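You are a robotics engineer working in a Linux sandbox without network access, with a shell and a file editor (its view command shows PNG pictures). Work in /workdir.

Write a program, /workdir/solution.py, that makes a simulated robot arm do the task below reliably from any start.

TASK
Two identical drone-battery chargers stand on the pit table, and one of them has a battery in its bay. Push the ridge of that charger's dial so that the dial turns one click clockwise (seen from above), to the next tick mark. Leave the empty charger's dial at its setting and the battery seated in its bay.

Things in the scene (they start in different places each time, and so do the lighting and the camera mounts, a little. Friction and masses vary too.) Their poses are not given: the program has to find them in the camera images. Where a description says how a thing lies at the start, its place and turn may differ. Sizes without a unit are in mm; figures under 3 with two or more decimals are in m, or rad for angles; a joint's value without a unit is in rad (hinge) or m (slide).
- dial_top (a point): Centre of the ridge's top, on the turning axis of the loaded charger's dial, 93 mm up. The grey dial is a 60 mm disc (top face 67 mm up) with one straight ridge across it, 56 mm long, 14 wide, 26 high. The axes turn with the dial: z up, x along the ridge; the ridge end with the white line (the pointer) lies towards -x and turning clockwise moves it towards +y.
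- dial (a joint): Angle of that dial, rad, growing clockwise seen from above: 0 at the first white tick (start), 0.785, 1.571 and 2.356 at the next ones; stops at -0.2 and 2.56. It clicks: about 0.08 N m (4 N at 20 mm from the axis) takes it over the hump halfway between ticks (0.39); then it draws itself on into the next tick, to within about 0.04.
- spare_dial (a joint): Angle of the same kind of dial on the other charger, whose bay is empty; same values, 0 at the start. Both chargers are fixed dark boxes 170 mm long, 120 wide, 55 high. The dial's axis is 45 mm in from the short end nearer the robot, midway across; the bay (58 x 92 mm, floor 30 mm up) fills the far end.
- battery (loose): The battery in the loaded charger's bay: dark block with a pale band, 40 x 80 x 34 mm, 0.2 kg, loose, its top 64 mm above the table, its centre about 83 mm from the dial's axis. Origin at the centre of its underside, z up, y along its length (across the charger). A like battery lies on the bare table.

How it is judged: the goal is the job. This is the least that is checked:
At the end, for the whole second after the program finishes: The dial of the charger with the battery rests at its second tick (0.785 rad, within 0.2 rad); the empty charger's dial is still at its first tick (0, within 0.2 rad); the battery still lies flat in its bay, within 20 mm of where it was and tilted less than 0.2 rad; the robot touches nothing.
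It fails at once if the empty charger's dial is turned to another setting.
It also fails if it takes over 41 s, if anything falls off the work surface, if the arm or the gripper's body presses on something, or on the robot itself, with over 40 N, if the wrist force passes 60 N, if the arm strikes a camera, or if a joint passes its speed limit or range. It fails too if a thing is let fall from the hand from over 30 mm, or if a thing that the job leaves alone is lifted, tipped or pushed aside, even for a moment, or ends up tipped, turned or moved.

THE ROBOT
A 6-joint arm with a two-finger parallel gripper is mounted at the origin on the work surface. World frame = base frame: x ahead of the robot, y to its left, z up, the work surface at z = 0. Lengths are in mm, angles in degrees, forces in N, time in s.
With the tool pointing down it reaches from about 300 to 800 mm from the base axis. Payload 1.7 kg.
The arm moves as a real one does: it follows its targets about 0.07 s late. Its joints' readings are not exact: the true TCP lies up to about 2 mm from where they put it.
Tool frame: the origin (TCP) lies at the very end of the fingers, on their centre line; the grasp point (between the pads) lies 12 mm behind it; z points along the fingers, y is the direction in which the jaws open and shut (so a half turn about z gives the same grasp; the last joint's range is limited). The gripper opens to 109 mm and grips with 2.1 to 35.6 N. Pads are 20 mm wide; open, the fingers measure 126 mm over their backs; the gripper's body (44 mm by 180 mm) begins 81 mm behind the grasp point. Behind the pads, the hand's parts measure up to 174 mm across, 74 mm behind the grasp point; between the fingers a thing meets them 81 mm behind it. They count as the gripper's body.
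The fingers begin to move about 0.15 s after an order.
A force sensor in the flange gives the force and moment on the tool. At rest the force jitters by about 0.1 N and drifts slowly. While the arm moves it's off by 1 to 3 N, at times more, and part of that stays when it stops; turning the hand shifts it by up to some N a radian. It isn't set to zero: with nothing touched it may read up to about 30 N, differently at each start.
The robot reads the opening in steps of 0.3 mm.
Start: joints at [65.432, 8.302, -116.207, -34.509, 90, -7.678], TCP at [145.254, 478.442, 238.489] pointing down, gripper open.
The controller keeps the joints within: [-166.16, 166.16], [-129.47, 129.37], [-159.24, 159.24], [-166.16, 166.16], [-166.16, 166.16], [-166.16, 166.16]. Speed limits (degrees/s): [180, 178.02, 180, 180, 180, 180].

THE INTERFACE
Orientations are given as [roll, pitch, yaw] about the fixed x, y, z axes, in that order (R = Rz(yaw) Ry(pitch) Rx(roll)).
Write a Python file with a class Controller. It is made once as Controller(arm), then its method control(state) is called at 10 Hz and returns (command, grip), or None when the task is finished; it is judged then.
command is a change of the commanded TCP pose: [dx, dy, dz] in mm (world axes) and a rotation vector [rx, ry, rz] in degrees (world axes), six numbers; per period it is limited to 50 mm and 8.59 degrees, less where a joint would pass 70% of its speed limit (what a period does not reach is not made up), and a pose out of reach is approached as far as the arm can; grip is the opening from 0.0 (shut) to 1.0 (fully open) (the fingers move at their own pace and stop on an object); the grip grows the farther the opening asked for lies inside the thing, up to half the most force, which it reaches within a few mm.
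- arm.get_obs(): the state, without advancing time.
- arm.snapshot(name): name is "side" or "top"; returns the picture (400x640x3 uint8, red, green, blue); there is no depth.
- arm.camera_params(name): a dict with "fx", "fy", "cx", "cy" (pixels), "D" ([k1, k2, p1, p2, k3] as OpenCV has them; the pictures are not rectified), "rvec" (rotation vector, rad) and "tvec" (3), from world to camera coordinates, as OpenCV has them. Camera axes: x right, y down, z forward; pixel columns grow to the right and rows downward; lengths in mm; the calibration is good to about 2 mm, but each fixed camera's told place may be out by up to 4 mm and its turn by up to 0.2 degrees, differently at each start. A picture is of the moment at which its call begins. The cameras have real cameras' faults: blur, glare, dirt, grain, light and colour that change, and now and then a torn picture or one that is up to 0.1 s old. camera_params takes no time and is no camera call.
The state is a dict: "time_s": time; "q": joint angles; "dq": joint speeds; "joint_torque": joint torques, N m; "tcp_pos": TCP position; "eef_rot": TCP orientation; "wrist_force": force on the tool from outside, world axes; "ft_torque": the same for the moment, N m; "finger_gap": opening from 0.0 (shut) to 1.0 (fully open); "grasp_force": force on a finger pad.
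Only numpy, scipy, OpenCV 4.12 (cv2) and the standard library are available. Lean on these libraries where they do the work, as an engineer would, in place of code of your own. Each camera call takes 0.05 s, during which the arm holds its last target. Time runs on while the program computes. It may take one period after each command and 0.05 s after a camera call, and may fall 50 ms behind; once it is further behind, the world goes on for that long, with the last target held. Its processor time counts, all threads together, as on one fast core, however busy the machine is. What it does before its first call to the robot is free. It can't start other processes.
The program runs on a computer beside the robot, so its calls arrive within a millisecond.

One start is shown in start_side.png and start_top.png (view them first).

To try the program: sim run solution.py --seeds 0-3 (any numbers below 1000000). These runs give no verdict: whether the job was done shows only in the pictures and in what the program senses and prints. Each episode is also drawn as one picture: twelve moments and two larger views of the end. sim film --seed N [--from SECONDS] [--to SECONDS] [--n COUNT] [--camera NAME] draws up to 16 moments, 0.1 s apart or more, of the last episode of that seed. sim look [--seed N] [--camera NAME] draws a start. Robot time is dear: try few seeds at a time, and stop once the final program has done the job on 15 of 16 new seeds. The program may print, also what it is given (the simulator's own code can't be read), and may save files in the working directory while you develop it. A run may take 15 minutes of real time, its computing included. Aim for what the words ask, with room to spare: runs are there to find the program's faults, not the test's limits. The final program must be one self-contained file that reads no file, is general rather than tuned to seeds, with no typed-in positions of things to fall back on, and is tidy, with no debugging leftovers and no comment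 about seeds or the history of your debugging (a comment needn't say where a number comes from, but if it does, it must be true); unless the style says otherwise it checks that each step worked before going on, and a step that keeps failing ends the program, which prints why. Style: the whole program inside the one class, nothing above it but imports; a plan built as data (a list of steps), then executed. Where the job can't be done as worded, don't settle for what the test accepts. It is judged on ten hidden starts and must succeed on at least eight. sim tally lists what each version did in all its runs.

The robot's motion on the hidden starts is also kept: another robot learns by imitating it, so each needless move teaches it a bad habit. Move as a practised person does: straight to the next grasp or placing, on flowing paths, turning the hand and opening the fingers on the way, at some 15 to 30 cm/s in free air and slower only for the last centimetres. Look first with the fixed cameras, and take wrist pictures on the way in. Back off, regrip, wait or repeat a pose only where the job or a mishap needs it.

View /workdir/start_side.png

View /workdir/start_top.png

```bash
cd /workdir; ls -la; sim --help; python3 -c "import cv2,scipy,numpy;print(cv2.__version__,scipy.__version__,numpy.__version__)"; nproc
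```

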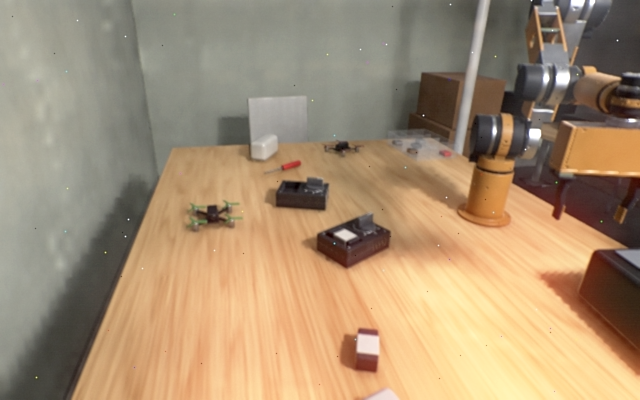

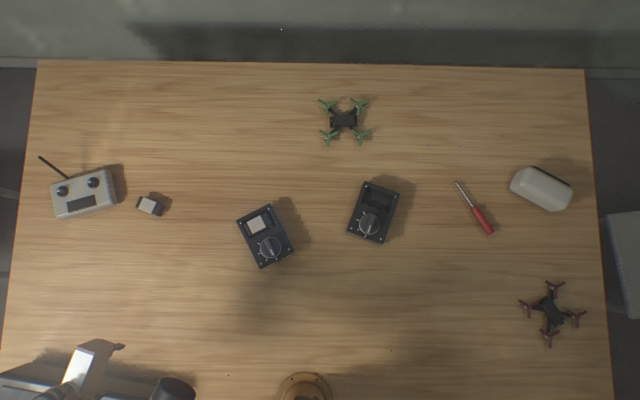

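```text
total 588
drwxr-xr-x  3 agent agent   4096 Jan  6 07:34 .
drwxr-xr-x 23 root  root    4096 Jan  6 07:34 ..
drwxr-xr-x  2 agent agent   4096 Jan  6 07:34 pics
-rw-r--r--  1 agent agent 299098 Jan  1  1970 start_side.png
-rw-r--r--  1 agent agent 285129 Jan  1  1970 start_top.png
usage: sim [-h] {run,look,film,tally} ...

positional arguments:
  {run,look,film,tally}

options:
  -h, --help            show this help message and exit
4.12.0 1.16.1 2.3.5
4
```

```bash
cd /workdir; sim run --help; sim look --help; sim film --help; ls pics
cat > grab.py <<'E'
import numpy as np, pickle, time, os
class Controller:
    def __init__(s, arm):
        s.arm=arm
    def control(s, st):
        a=s.arm
        d=dict(st=st, cam={n:a.camera_params(n) for n in('top','side')}, im={n:[a.snapshot(n) for _ in range(4)] for n in('top','side')})
        os.makedirs('data',exist_ok=True)
        k=int(abs(d['cam']['top']['tvec'][0]*1e4))
        pickle.dump(d,open(f'data/{k}.pkl','wb'))
        print(k, st, d['cam'], a.get_obs()['time_s'])
        return None
E
sim run grab.py --seeds 0-1; ls data pics
```

```text
usage: sim run [-h] [--seeds SEEDS] [--film] program

positional arguments:
  program

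options:
  -h, --help     show this help message and exit
  --seeds SEEDS
  --film
usage: sim look [-h] [--seed SEED] [--camera CAMERA]

options:
  -h, --help       show this help message and exit
  --seed SEED
  --camera CAMERA
usage: sim film [-h] [--seed SEED] [--from START] [--to STOP] [--n N]
                [--camera CAMERA]

options:
  -h, --help       show this help message and exit
  --seed SEED
  --from START
  --to STOP
  --n N
  --camera CAMERA
seed 0: ran (1.7 s)
  peaks (forces smoothed over 0.04 s; joint_speed as a share of its limit): {'wrist_N': 0.02, 'joint_speed': 0.0}
  printed:
    119331 {'time_s': 0.0, 'q': array([  65.43155434,    8.34239031, -116.25939325,  -34.48786988,
             90.00023133,   -7.67824498]), 'dq': array([ 0.08050188, -0.03952492, -0.15048113, -0.08680217, -0.12270738,
           -0.00164481]), 'joint_torque': array([ 2.46372045e-02, -1.72887557e+01,  1.29777004e+01, -3.20525660e+00,
           -6.83259617e-03,  1.31586085e-02]), 'tcp_pos': array([145.06462643, 478.02238036, 237.66250408]), 'eef_rot': array([-1.79984551e+02,  1.12861417e-01,  7.31098143e+01]), 'wrist_force': array([  8.43107863,  15.786767  , -26.41618422]), 'ft_torque': array([ 0.39903447, -0.50148981, -0.17110766]), 'grasp_force': 0.0, 'finger_gap': 1.0002757859900717} {'top': {'fx': 393.66, 'fy': 392.64, 'cx': 311.07, 'cy': 201.75, 'D': array([-0.05142,  0.05377, -0.00019,  0.00067, -0.01749]), 'rvec': array([ 2.14146574, -2.15382552,  0.15782714]), 'tvec': array([ -11.93319481,  594.69935652, 1152.62112416])}, 'side': {'fx': 388.57, 'fy': 388.52, 'cx': 314.81, 'cy': 204.15, 'D': array([-0.04981,  0.05189, -0.00034,  0.00079, -0.01515]), 'rvec': array([ 0.2282077 ,  2.51614442, -1.65681662]), 'tvec': array([ 580.38134453,   59.23697047, 1278.9538081 ])}} 0.4
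seed 1: ran (1.7 s)
  peaks (forces smoothed over 0.04 s; joint_speed as a share of its limit): {'wrist_N': 0.02, 'joint_speed': 0.0}
  printed:
    91657 {'time_s': 0.0, 'q': array([  65.43183646,    8.34264885, -116.25978668,  -34.4881507 ,
             90.00031102,   -7.67749878]), 'dq': array([-0.02630324,  0.03576524, -0.12770144, -0.02894991,  0.17449794,
            0.13311873]), 'joint_torque': array([  0.03175969, -17.33182536,  12.99395639,  -3.20037891,
             0.02946202,   0.03060676]), 'tcp_pos': array([145.06127172, 478.02165574, 237.65822664]), 'eef_rot': array([-1.79984424e+02,  1.13218807e-01,  7.31093503e+01]), 'wrist_force': array([  2.23549268, -15.34784719,  -6.81980694]), 'ft_torque': array([-0.16123616,  0.05981312, -0.16937354]), 'grasp_force': 0.0, 'finger_gap': 1.0002757859900717} {'top': {'fx': 393.66, 'fy': 392.64, 'cx': 311.07, 'cy': 201.75, 'D': array([-0.05142,  0.05377, -0.00019,  0.00067, -0.01749]), 'rvec': array([ 2.11962409, -2.16293855,  0.1630902 ]), 'tvec': array([   9.1657859 ,  593.18809598, 1172.10059901])}, 'side': {'fx': 388.57, 'fy': 388.52, 'cx': 314.81, 'cy': 204.15, 'D': array([-0.04981,  0.05189, -0.00034,  0.00079, -0.01515]), 'rvec': array([ 0.28898521,  2.53546613, -1.65820579]), 'tvec': array([ 574.56638309,   28.14809578, 1299.96967431])}} 0.4
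2 run
data:
119331.pkl
91657.pkl

pics:
```

```bash
cd /workdir; sed -i 's/print(k, st.*/print(k)/' grab.py; sim run grab.py --seeds 2-13 | grep -v -e peaks -e printed | paste - - ; sim look --seed 0; ls pics .
cat > v.py <<'E'
import pickle,glob,cv2,numpy as np
fs=sorted(glob.glob('data/*.pkl'))
T=[];S=[]
for f in fs:
    d=pickle.load(open(f,'rb'))
    for n,L in(('top',T),('side',S)):
        im=d['im'][n][0][:,:,::-1].copy(); cv2.putText(im,f,(5,20),0,.6,(0,0,255)); L.append(im)
    for n in('top','side'):
        c=d['cam'][n];R=cv2.Rodrigues(c['rvec'])[0];print(f,n,(-R.T@c['tvec']).round(),R[2].round(2))
for n,L in(('T',T),('S',S)):
    L=L[:12]
    cv2.imwrite(n+'.png',np.vstack([np.hstack(L[i:i+3]) for i in range(0,12,3)]))
E
python3 v.py
```

View /workdir/T.png

View /workdir/S.png

```text
seed 2: ran (1.7 s)	    248743
seed 3: ran (1.7 s)	    4144
seed 4: ran (1.7 s)	    32528
seed 5: ran (1.7 s)	    43877
seed 6: ran (1.7 s)	    239883
seed 7: ran (1.7 s)	    67490
seed 8: ran (1.7 s)	    369329
seed 9: ran (1.7 s)	    67732
seed 10: ran (1.7 s)	    339352
seed 11: ran (1.7 s)	    114354
seed 12: ran (1.7 s)	    170804
seed 13: ran (1.7 s)	    24982
12 run	
picture: /workdir/pics/look_1.png
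.:
data
grab.py
pics
start_side.png
start_top.png

pics:
look_1.png
data/114354.pkl top [ 415.  -10. 1259.] [ 0.14  0.01 -0.99]
data/114354.pkl side [ 806. 1016.  588.] [-0.21 -0.88 -0.43]
data/119331.pkl top [ 423.  -12. 1226.] [ 0.14 -0.   -0.99]
data/119331.pkl side [ 799. 1018.  548.] [-0.18 -0.9  -0.39]
data/170804.pkl top [ 427.    5. 1242.] [ 0.14 -0.02 -0.99]
data/170804.pkl side [ 783. 1036.  578.] [-0.16 -0.89 -0.42]
data/239883.pkl top [ 445.  -16. 1241.] [ 0.13 -0.   -0.99]
data/239883.pkl side [ 800. 1017.  559.] [-0.2  -0.9  -0.38]
data/248743.pkl top [ 417.   16. 1252.] [ 0.15 -0.03 -0.99]
data/248743.pkl side [ 795. 1036.  583.] [-0.16 -0.89 -0.42]
data/24982.pkl top [ 441.   -5. 1254.] [ 0.12  0.   -0.99]
data/24982.pkl side [ 786. 1025.  576.] [-0.18 -0.9  -0.4 ]
data/32528.pkl top [ 408.  -15. 1253.] [ 0.15  0.02 -0.99]
data/32528.pkl side [ 815. 1006.  576.] [-0.21 -0.89 -0.41]
data/339352.pkl top [ 443.  -10. 1259.] [ 0.1  -0.01 -0.99]
data/339352.pkl side [ 817. 1035.  585.] [-0.19 -0.89 -0.41]
data/369329.pkl top [ 439.    8. 1243.] [ 0.13 -0.02 -0.99]
data/369329.pkl side [ 815. 1021.  585.] [-0.2  -0.89 -0.41]
data/4144.pkl top [ 4.310e+02 -1.000e+00  1.253e+03] [ 0.12  0.01 -0.99]
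data/4144.pkl side [ 779. 1040.  547.] [-0.18 -0.91 -0.37]
data/43877.pkl top [ 417.   10. 1240.] [ 0.14 -0.02 -0.99]
data/43877.pkl side [ 783. 1030.  566.] [-0.18 -0.9  -0.39]
data/67490.pkl top [ 405.  -11. 1232.] [ 0.15  0.02 -0.99]
data/67490.pkl side [ 782. 1013.  567.] [-0.18 -0.89 -0.42]
data/67732.pkl top [ 416.   -3. 1253.] [ 0.15 -0.   -0.99]
data/67732.pkl side [ 813. 1034.  571.] [-0.18 -0.89 -0.41]
data/91657.pkl top [ 408.   -2. 1249.] [ 0.15 -0.   -0.99]
data/91657.pkl side [ 799. 1033.  562.] [-0.18 -0.9  -0.4 ]
```

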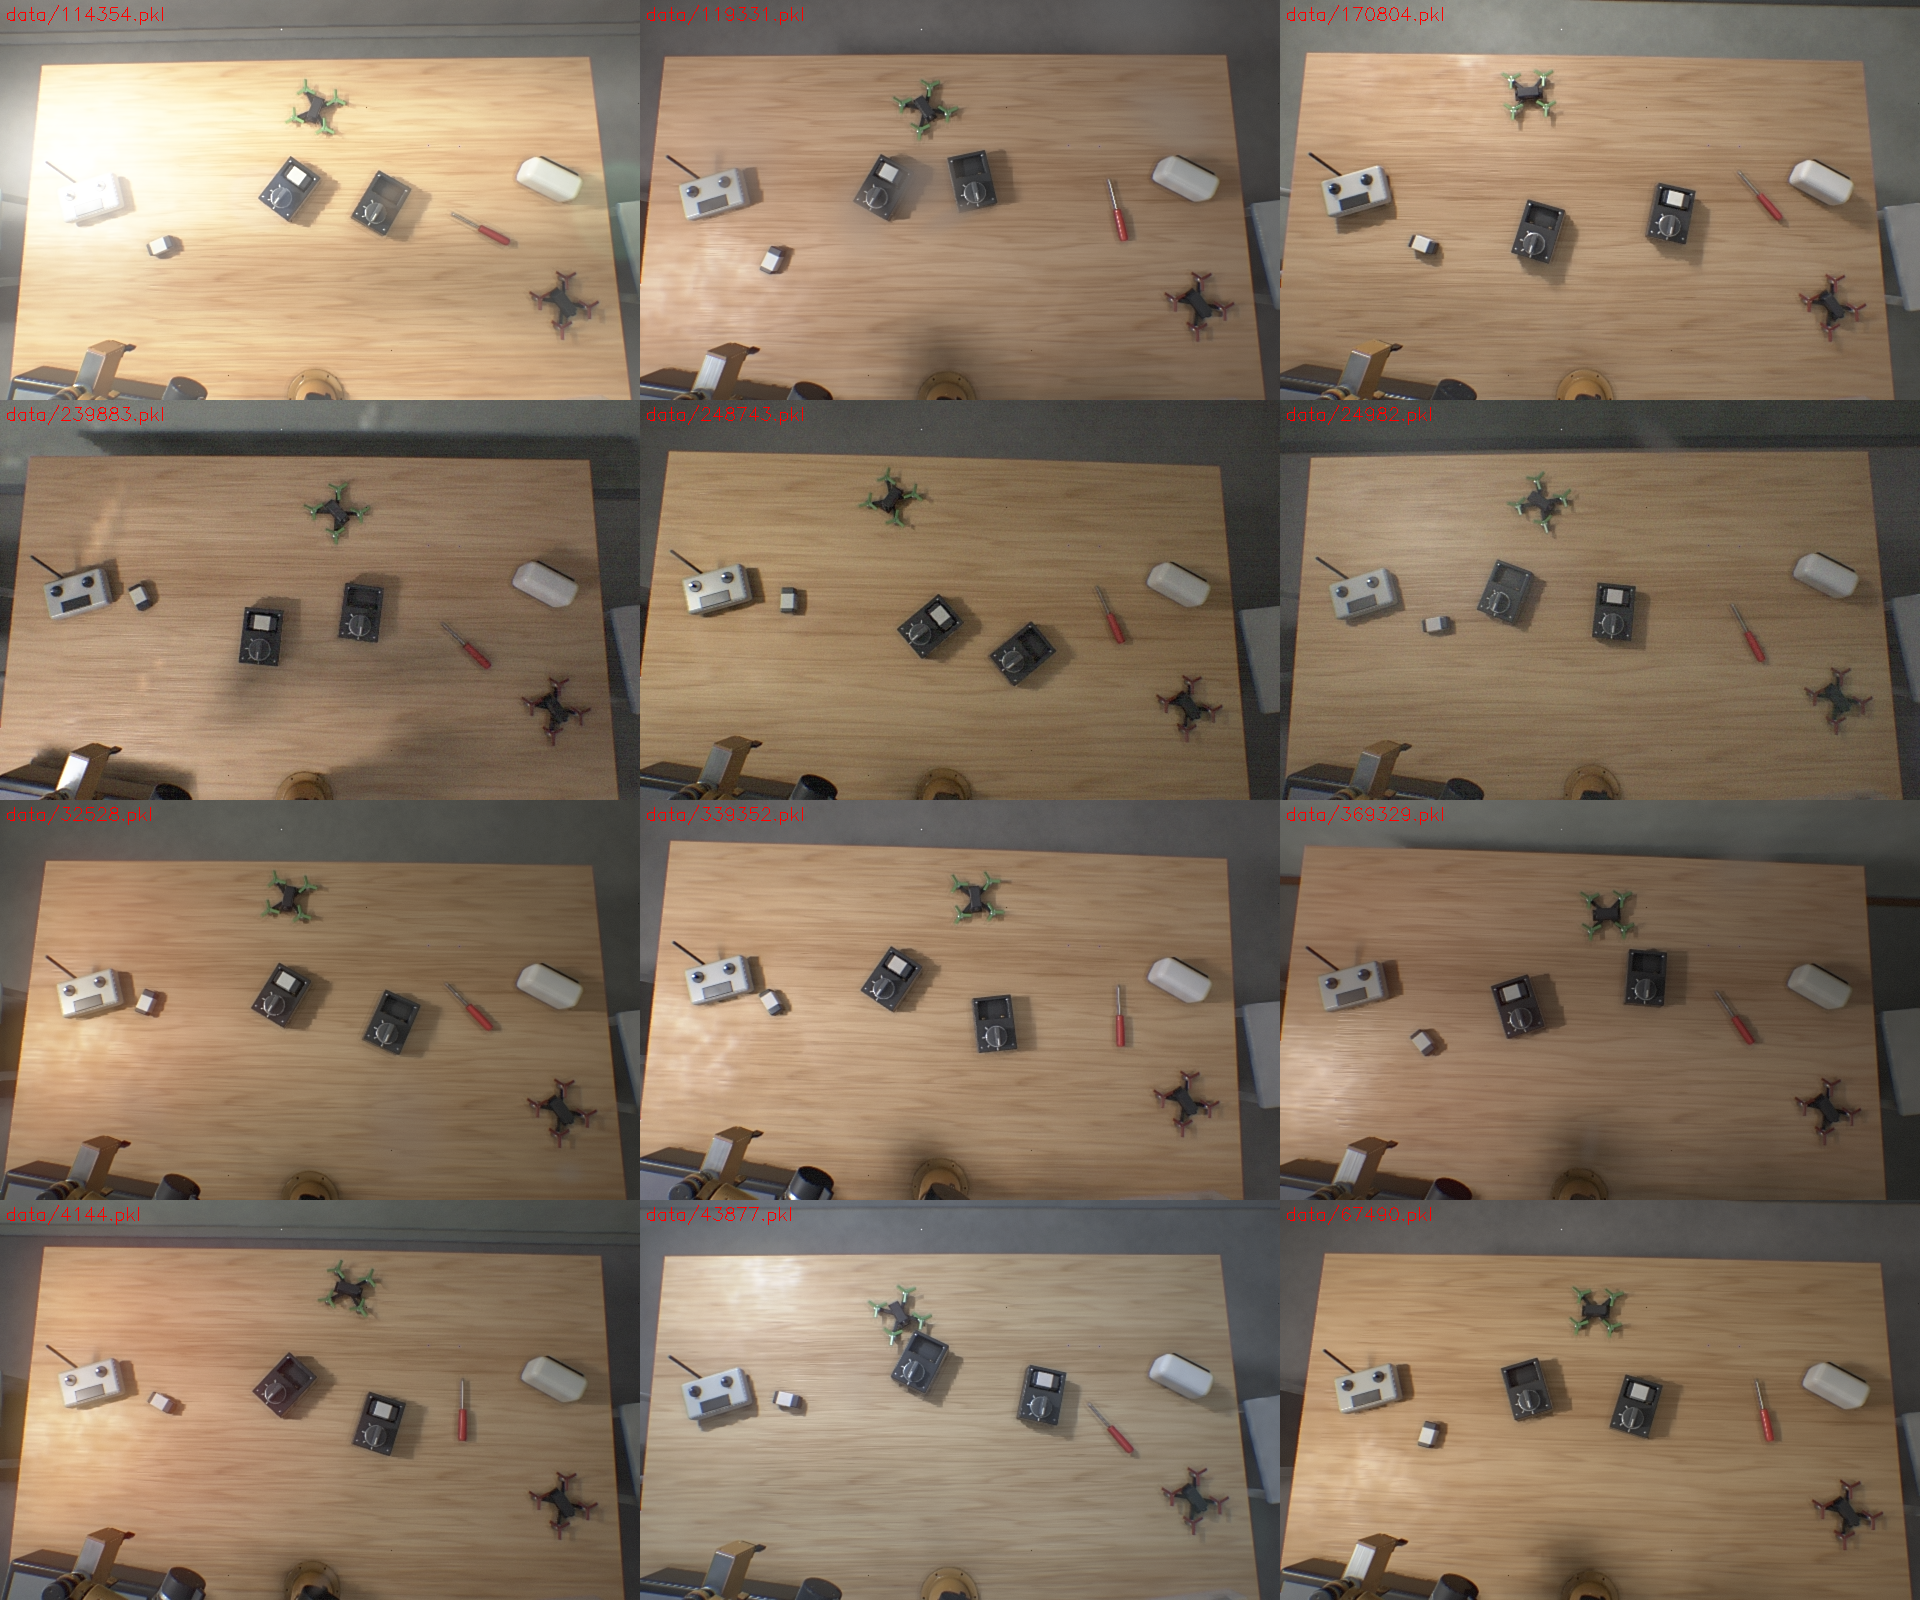

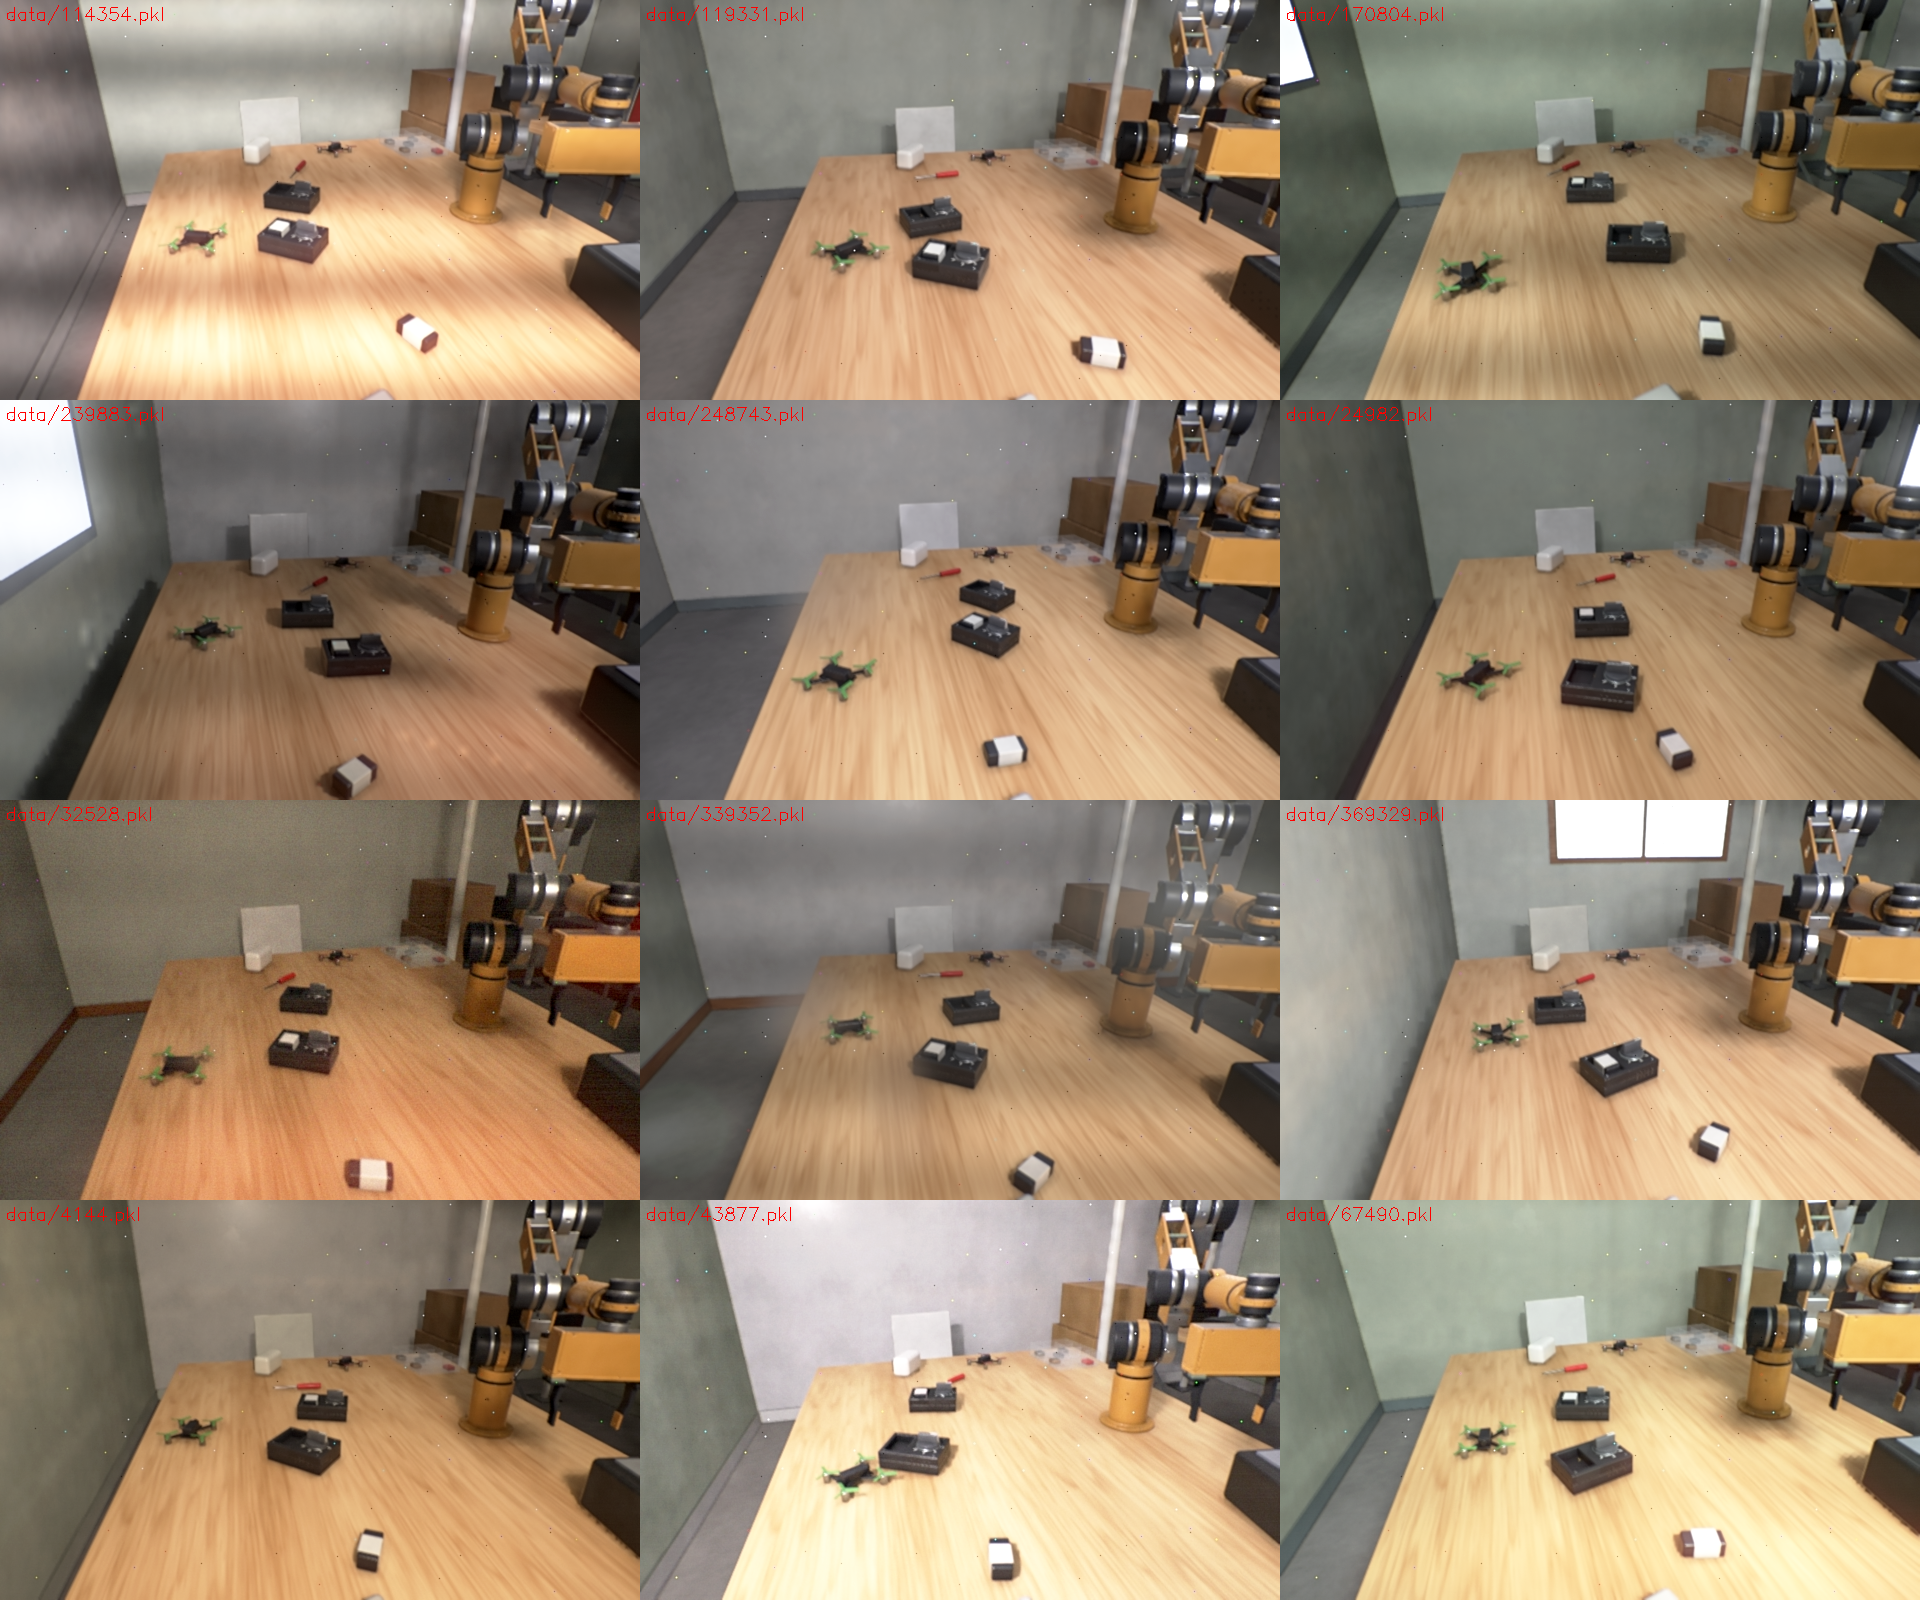

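```bash
cd /workdir; cat > v2.py <<'E'
import pickle,glob,cv2,numpy as np
fs=sorted(glob.glob('data/*.pkl'))
def proj(c,P):
    K=np.array([[c['fx'],0,c['cx']],[0,c['fy'],c['cy']],[0,0,1]])
    return cv2.projectPoints(P.reshape(-1,3).astype(float),c['rvec'],c['tvec'],K,c['D'])[0].reshape(P.shape[:-1]+(2,)).astype(np.float32)
L=[]
for f in fs[:6]:
    d=pickle.load(open(f,'rb'))
    im=np.mean(d['im']['top'],0).astype(np.float32)
    X,Y=np.meshgrid(np.arange(760,380,-.7),np.arange(330,-330,-.7),indexing='ij')
    r=cv2.remap(im,proj(d['cam']['top'],np.dstack([X,Y,X*0+55])),None,cv2.INTER_CUBIC)
    L.append((255*(np.clip(r,0,255)/255)**.7).astype(np.uint8)[:,:,::-1])
cv2.imwrite('T.png',np.vstack([np.hstack(L[i:i+2]) for i in range(0,6,2)]))
E
python3 v2.py
```

View /workdir/T.png

View /workdir/pics/look_1.png

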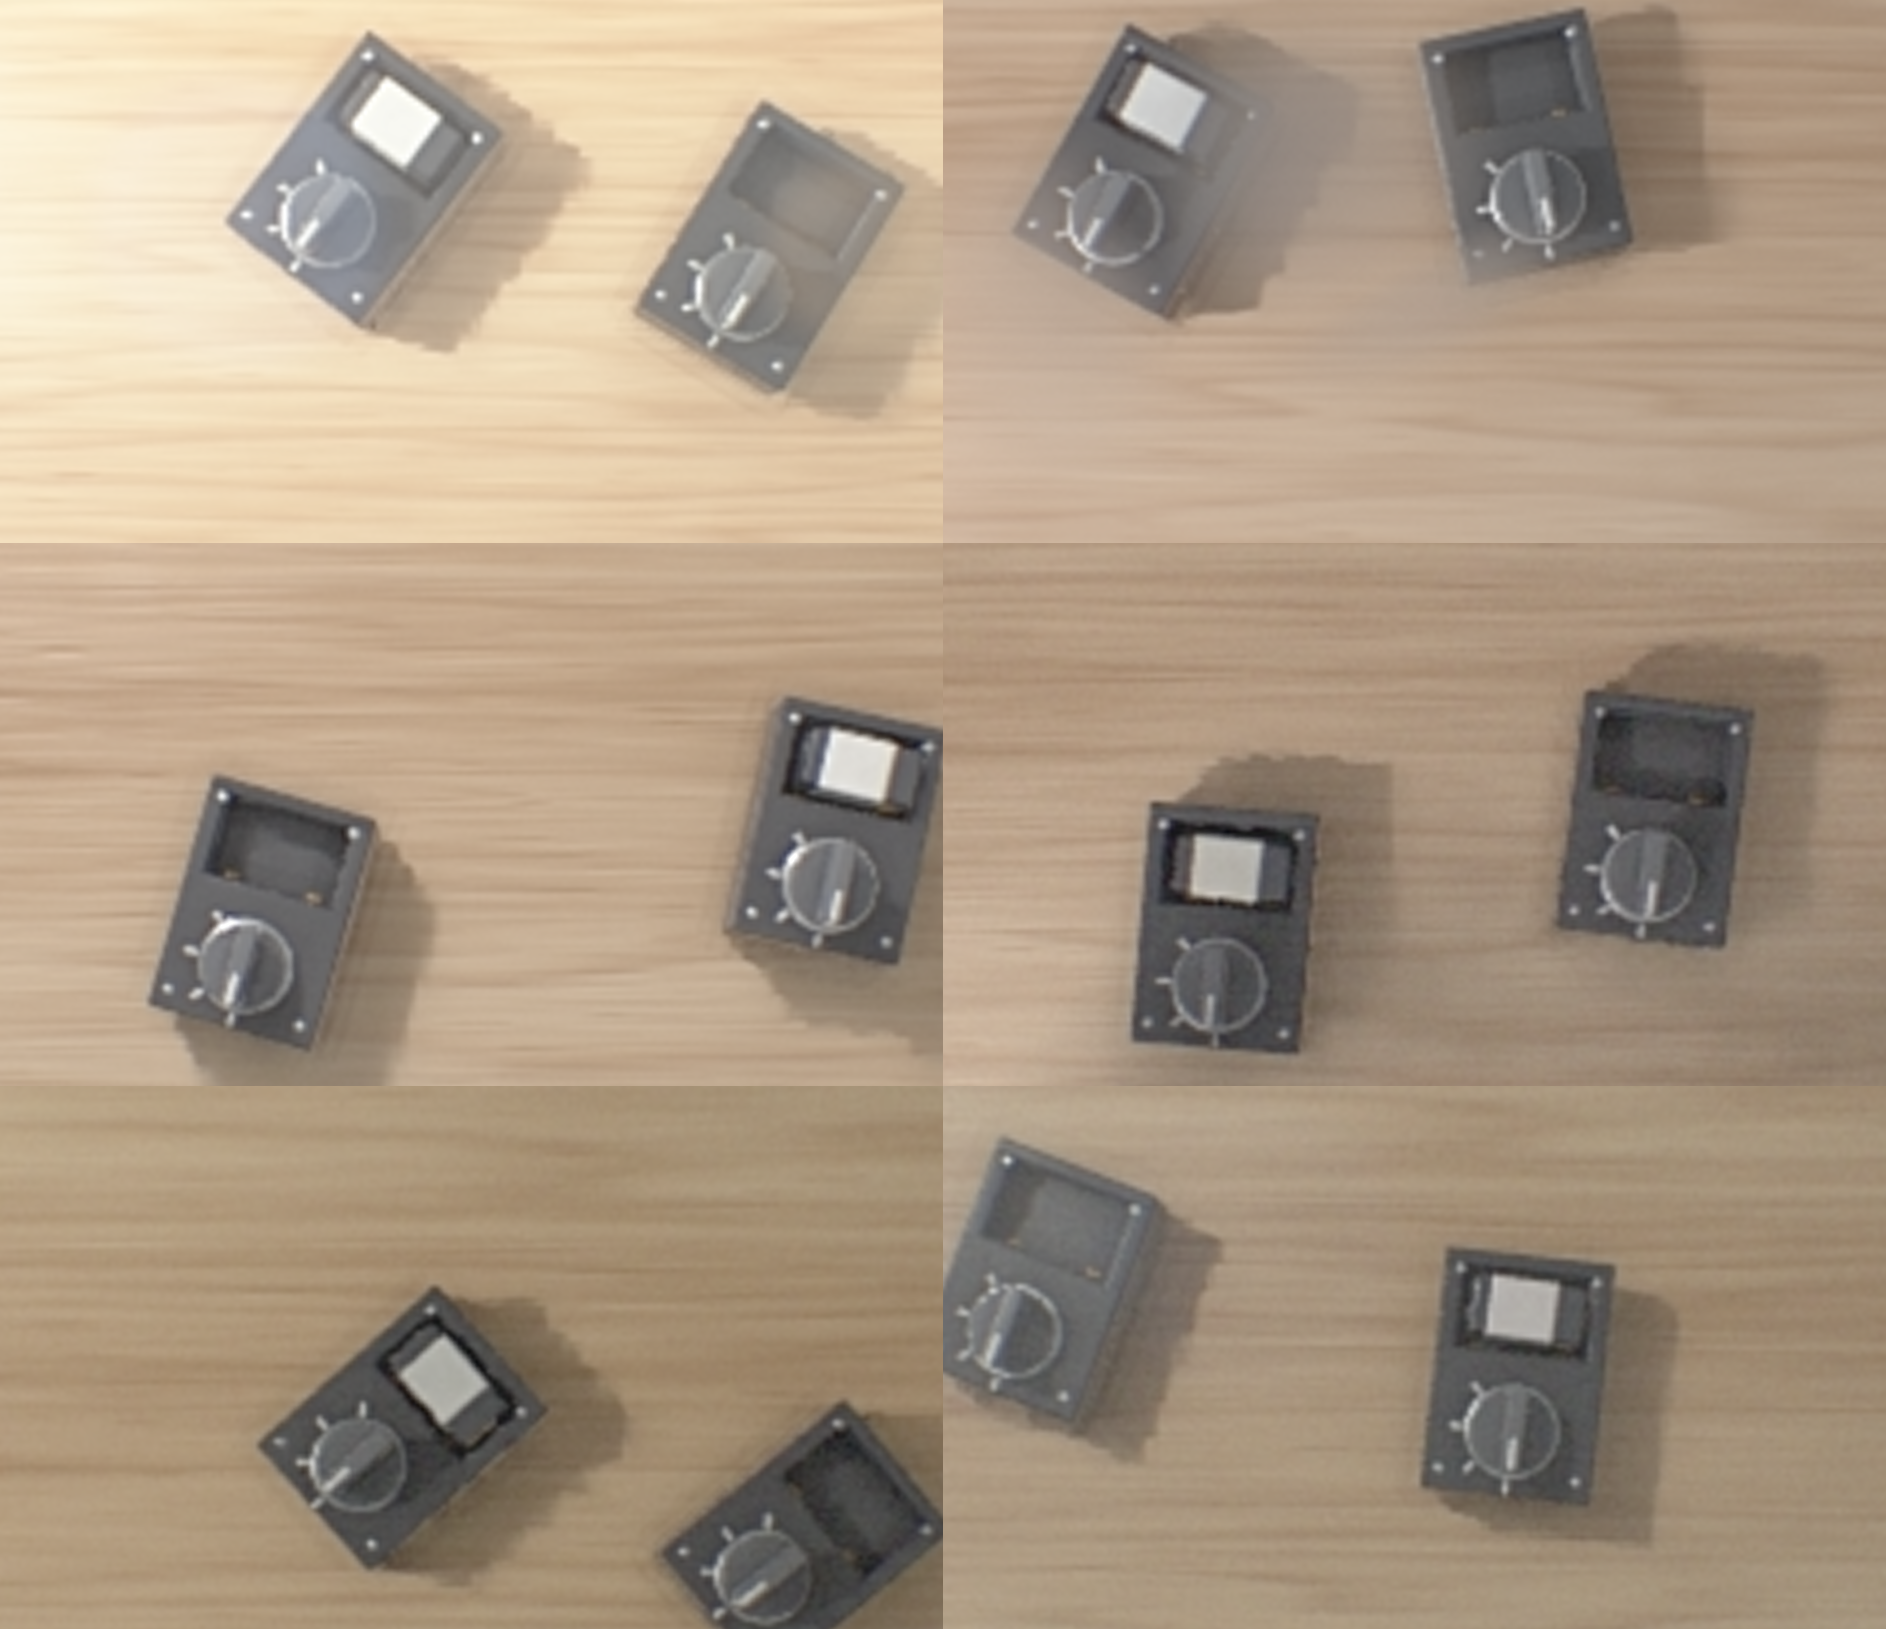

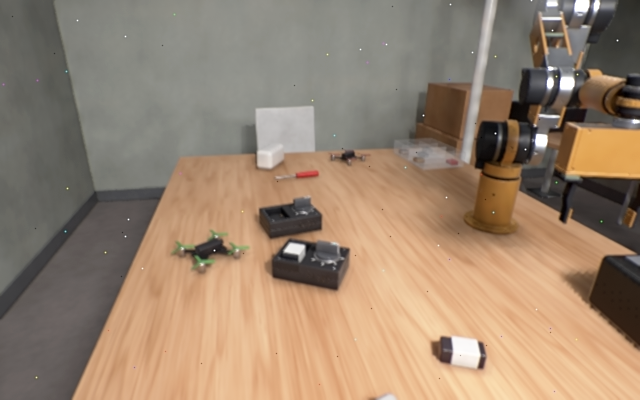

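```bash
cd /workdir; cat > v3.py <<'E'
import pickle,glob,cv2,numpy as np,time
fs=sorted(glob.glob('data/*.pkl'))
def proj(c,P):
    K=np.array([[c['fx'],0,c['cx']],[0,c['fy'],c['cy']],[0,0,1]])
    return cv2.projectPoints(P.reshape(-1,3).astype(float),c['rvec'],c['tvec'],K,c['D'])[0].reshape(P.shape[:-1]+(2,)).astype(np.float32)
def place(p,u,v,z):
    c,s=np.cos(p[2]),np.sin(p[2]);return np.stack([p[0]+c*u-s*v,p[1]+s*u+c*v,u*0+z],-1)
S=4.
g=np.arange(-30,31)*S;GX,GY=np.meshgrid(g,g,indexing='ij')
T=[]
for a in np.radians(np.arange(-90,90,5)):
    u=np.cos(a)*GX+np.sin(a)*GY;v=-np.sin(a)*GX+np.cos(a)*GY
    d=np.maximum(abs(u)-85,abs(v)-60)
    o=(d>2)&(d<16);i=(d<-2)&(d>-16)
    T.append((a,(o/o.sum()-i/i.sum()).astype(np.float32)))
out=[];poses={}
for f in fs:
    d=pickle.load(open(f,'rb'));c=d['cam']['top']
    im=np.median(d['im']['top'][:3],0).astype(np.float32)
    X,Y=np.meshgrid(np.arange(200,920,S),np.arange(-700,700,S),indexing='ij')
    r=cv2.remap(np.log(im[...,0]+10),proj(c,np.dstack([X,Y,X*0+55])),None,cv2.INTER_LINEAR,borderMode=cv2.BORDER_REPLICATE)
    R=np.array([cv2.filter2D(r,-1,t) for a,t in T]);m=R.max(0);sc=[]
    for k in range(4):
        i,j=np.unravel_index(m.argmax(),m.shape);a=T[R[:,i,j].argmax()][0];sc.append((round(float(m[i,j]),2),X[i,j],Y[i,j],round(np.degrees(a))))
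        m[np.hypot(X-X[i,j],Y-Y[i,j])<115]=-9
        if k<2:
            p=np.array([X[i,j]-40*np.cos(a),Y[i,j]-40*np.sin(a),a])
            U,V=np.meshgrid(np.arange(-60,140,1.),np.arange(-75,75,1.),indexing='ij')
            out.append((f,p,cv2.remap(np.log(im.mean(2)+10),proj(c,place(p,U,V,55)),None,cv2.INTER_CUBIC)))
    print(f,[tuple(map(float,s)) for s in sc])
hp=lambda x:x-cv2.GaussianBlur(x,(0,0),5)
ref=hp(out[0][2]);mask=np.ones_like(ref,np.uint8);mask[110:180,35:115]=0
for it in range(3):
    A=[];W=[]
    for f,p,x in out:
        w=np.eye(2,3,dtype=np.float32)
        _,w=cv2.findTransformECC(ref,hp(x),w,cv2.MOTION_EUCLIDEAN,(3,50,1e-5),mask,5)
        A.append(cv2.warpAffine(x-x[20:180,20:130].mean(),w,x.shape[::-1],flags=cv2.INTER_CUBIC|cv2.WARP_INVERSE_MAP,borderMode=cv2.BORDER_REPLICATE))
    avg=np.mean(A,0);ref=hp(avg)
from scipy import ndimage as N
b=cv2.GaussianBlur(ref,(0,0),1)
for i,j in zip(*np.where((b==N.maximum_filter(b,7))&(b>.12))):
    w=np.clip(b[i-3:i+4,j-3:j+4]-.5*b[i,j],0,9);ci,cj=N.center_of_mass(w);print(round(i+ci-3-60,1),round(j+cj-3-75,1),b[i,j].round(2))
cv2.imwrite('T.png',cv2.resize(cv2.normalize(avg,None,0,255,cv2.NORM_MINMAX),None,fx=5,fy=5,interpolation=cv2.INTER_CUBIC))
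E
python3 v3.py
```

View /workdir/T.png

```text
data/114354.pkl [(0.53, 584.0, -208.0, -30.0), (0.49, 636.0, 76.0, -35.0), (0.23, 912.0, 4.0, 65.0), (0.12, 792.0, 28.0, -40.0)]
data/119331.pkl [(0.55, 656.0, -80.0, 10.0), (0.37, 640.0, 188.0, -30.0), (0.33, 908.0, 40.0, -70.0), (0.24, 628.0, 648.0, -75.0)]
data/170804.pkl [(0.64, 500.0, 148.0, -15.0), (0.62, 556.0, -260.0, -15.0), (0.38, 600.0, 656.0, 15.0), (0.19, 852.0, 164.0, 30.0)]
data/239883.pkl [(0.78, 488.0, 132.0, -5.0), (0.64, 564.0, -168.0, -5.0), (0.35, 644.0, 648.0, -85.0), (0.3, 904.0, -92.0, -40.0)]
data/248743.pkl [(0.71, 440.0, -232.0, -50.0), (0.69, 520.0, 48.0, -50.0), (0.41, 620.0, 652.0, -75.0), (0.24, 880.0, 204.0, -65.0)]
data/24982.pkl [(0.59, 556.0, -72.0, -5.0), (0.42, 620.0, 260.0, -25.0), (0.24, 632.0, 656.0, 15.0), (0.24, 888.0, 160.0, -5.0)]
data/32528.pkl [(0.68, 536.0, -244.0, -25.0), (0.56, 616.0, 96.0, -30.0), (0.3, 616.0, 644.0, -75.0), (0.2, 900.0, 60.0, -70.0)]
data/339352.pkl [(0.73, 504.0, -156.0, 5.0), (0.6, 636.0, 168.0, -30.0), (0.37, 620.0, 652.0, -75.0), (0.27, 916.0, -104.0, -90.0)]
data/369329.pkl [(0.72, 672.0, -188.0, -5.0), (0.64, 572.0, 200.0, 20.0), (0.33, 904.0, -68.0, 15.0), (0.33, 628.0, 648.0, -75.0)]
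data/4144.pkl [(0.72, 512.0, -196.0, -15.0), (0.5, 624.0, 96.0, -40.0), (0.28, 616.0, 648.0, -75.0), (0.17, 872.0, -72.0, 85.0)]
data/43877.pkl [(0.57, 600.0, -292.0, -15.0), (0.51, 704.0, 84.0, -30.0), (0.31, 608.0, 652.0, 20.0), (0.23, 892.0, 156.0, 10.0)]
data/67490.pkl [(0.73, 580.0, -128.0, -15.0), (0.64, 624.0, 208.0, 15.0), (0.4, 616.0, 648.0, -75.0), (0.34, 892.0, -12.0, -5.0)]
data/67732.pkl [(0.65, 668.0, -128.0, 30.0), (0.62, 632.0, 136.0, 35.0), (0.26, 608.0, 668.0, -80.0), (0.23, 896.0, 196.0, 30.0)]
data/91657.pkl [(0.69, 444.0, 328.0, 10.0), (0.65, 512.0, -52.0, 40.0), (0.29, 584.0, 660.0, 0.0), (0.26, 888.0, -8.0, -25.0)]
-33.9 2.6 0.47
-25.7 -45.1 0.55
-23.9 50.8 0.51
-22.9 14.0 0.24
-22.3 30.4 0.49
-21.2 17.8 0.23
-15.7 -20.7 0.24
-12.9 -2.8 0.13
-8.1 29.9 0.34
1.0 -28.8 0.19
2.1 64.0 0.12
6.1 41.7 0.53
14.9 63.4 0.13
16.9 30.7 0.28
20.9 -25.0 0.17
28.9 -18.8 0.18
29.0 63.1 0.12
32.9 -13.2 0.18
34.1 13.0 0.19
33.6 29.1 0.52
35.9 -2.9 0.19
36.1 1.9 0.19
49.0 62.5 0.13
57.2 39.9 0.12
64.2 -48.2 0.16
71.1 -14.8 0.16
72.0 12.0 0.12
73.0 23.8 0.15
73.1 62.0 0.12
106.8 -14.0 0.19
107.4 3.0 0.15
107.6 11.0 0.16
107.6 22.6 0.2
113.9 -47.6 0.62
115.8 47.9 0.68
131.6 -50.9 0.12
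131.5 -46.1 0.12
133.0 34.0 0.14
133.6 47.0 0.16
[ WARN:0@3.474] global loadsave.cpp:1063 imwrite_ Unsupported depth image for selected encoder is fallbacked to CV_8U.
```

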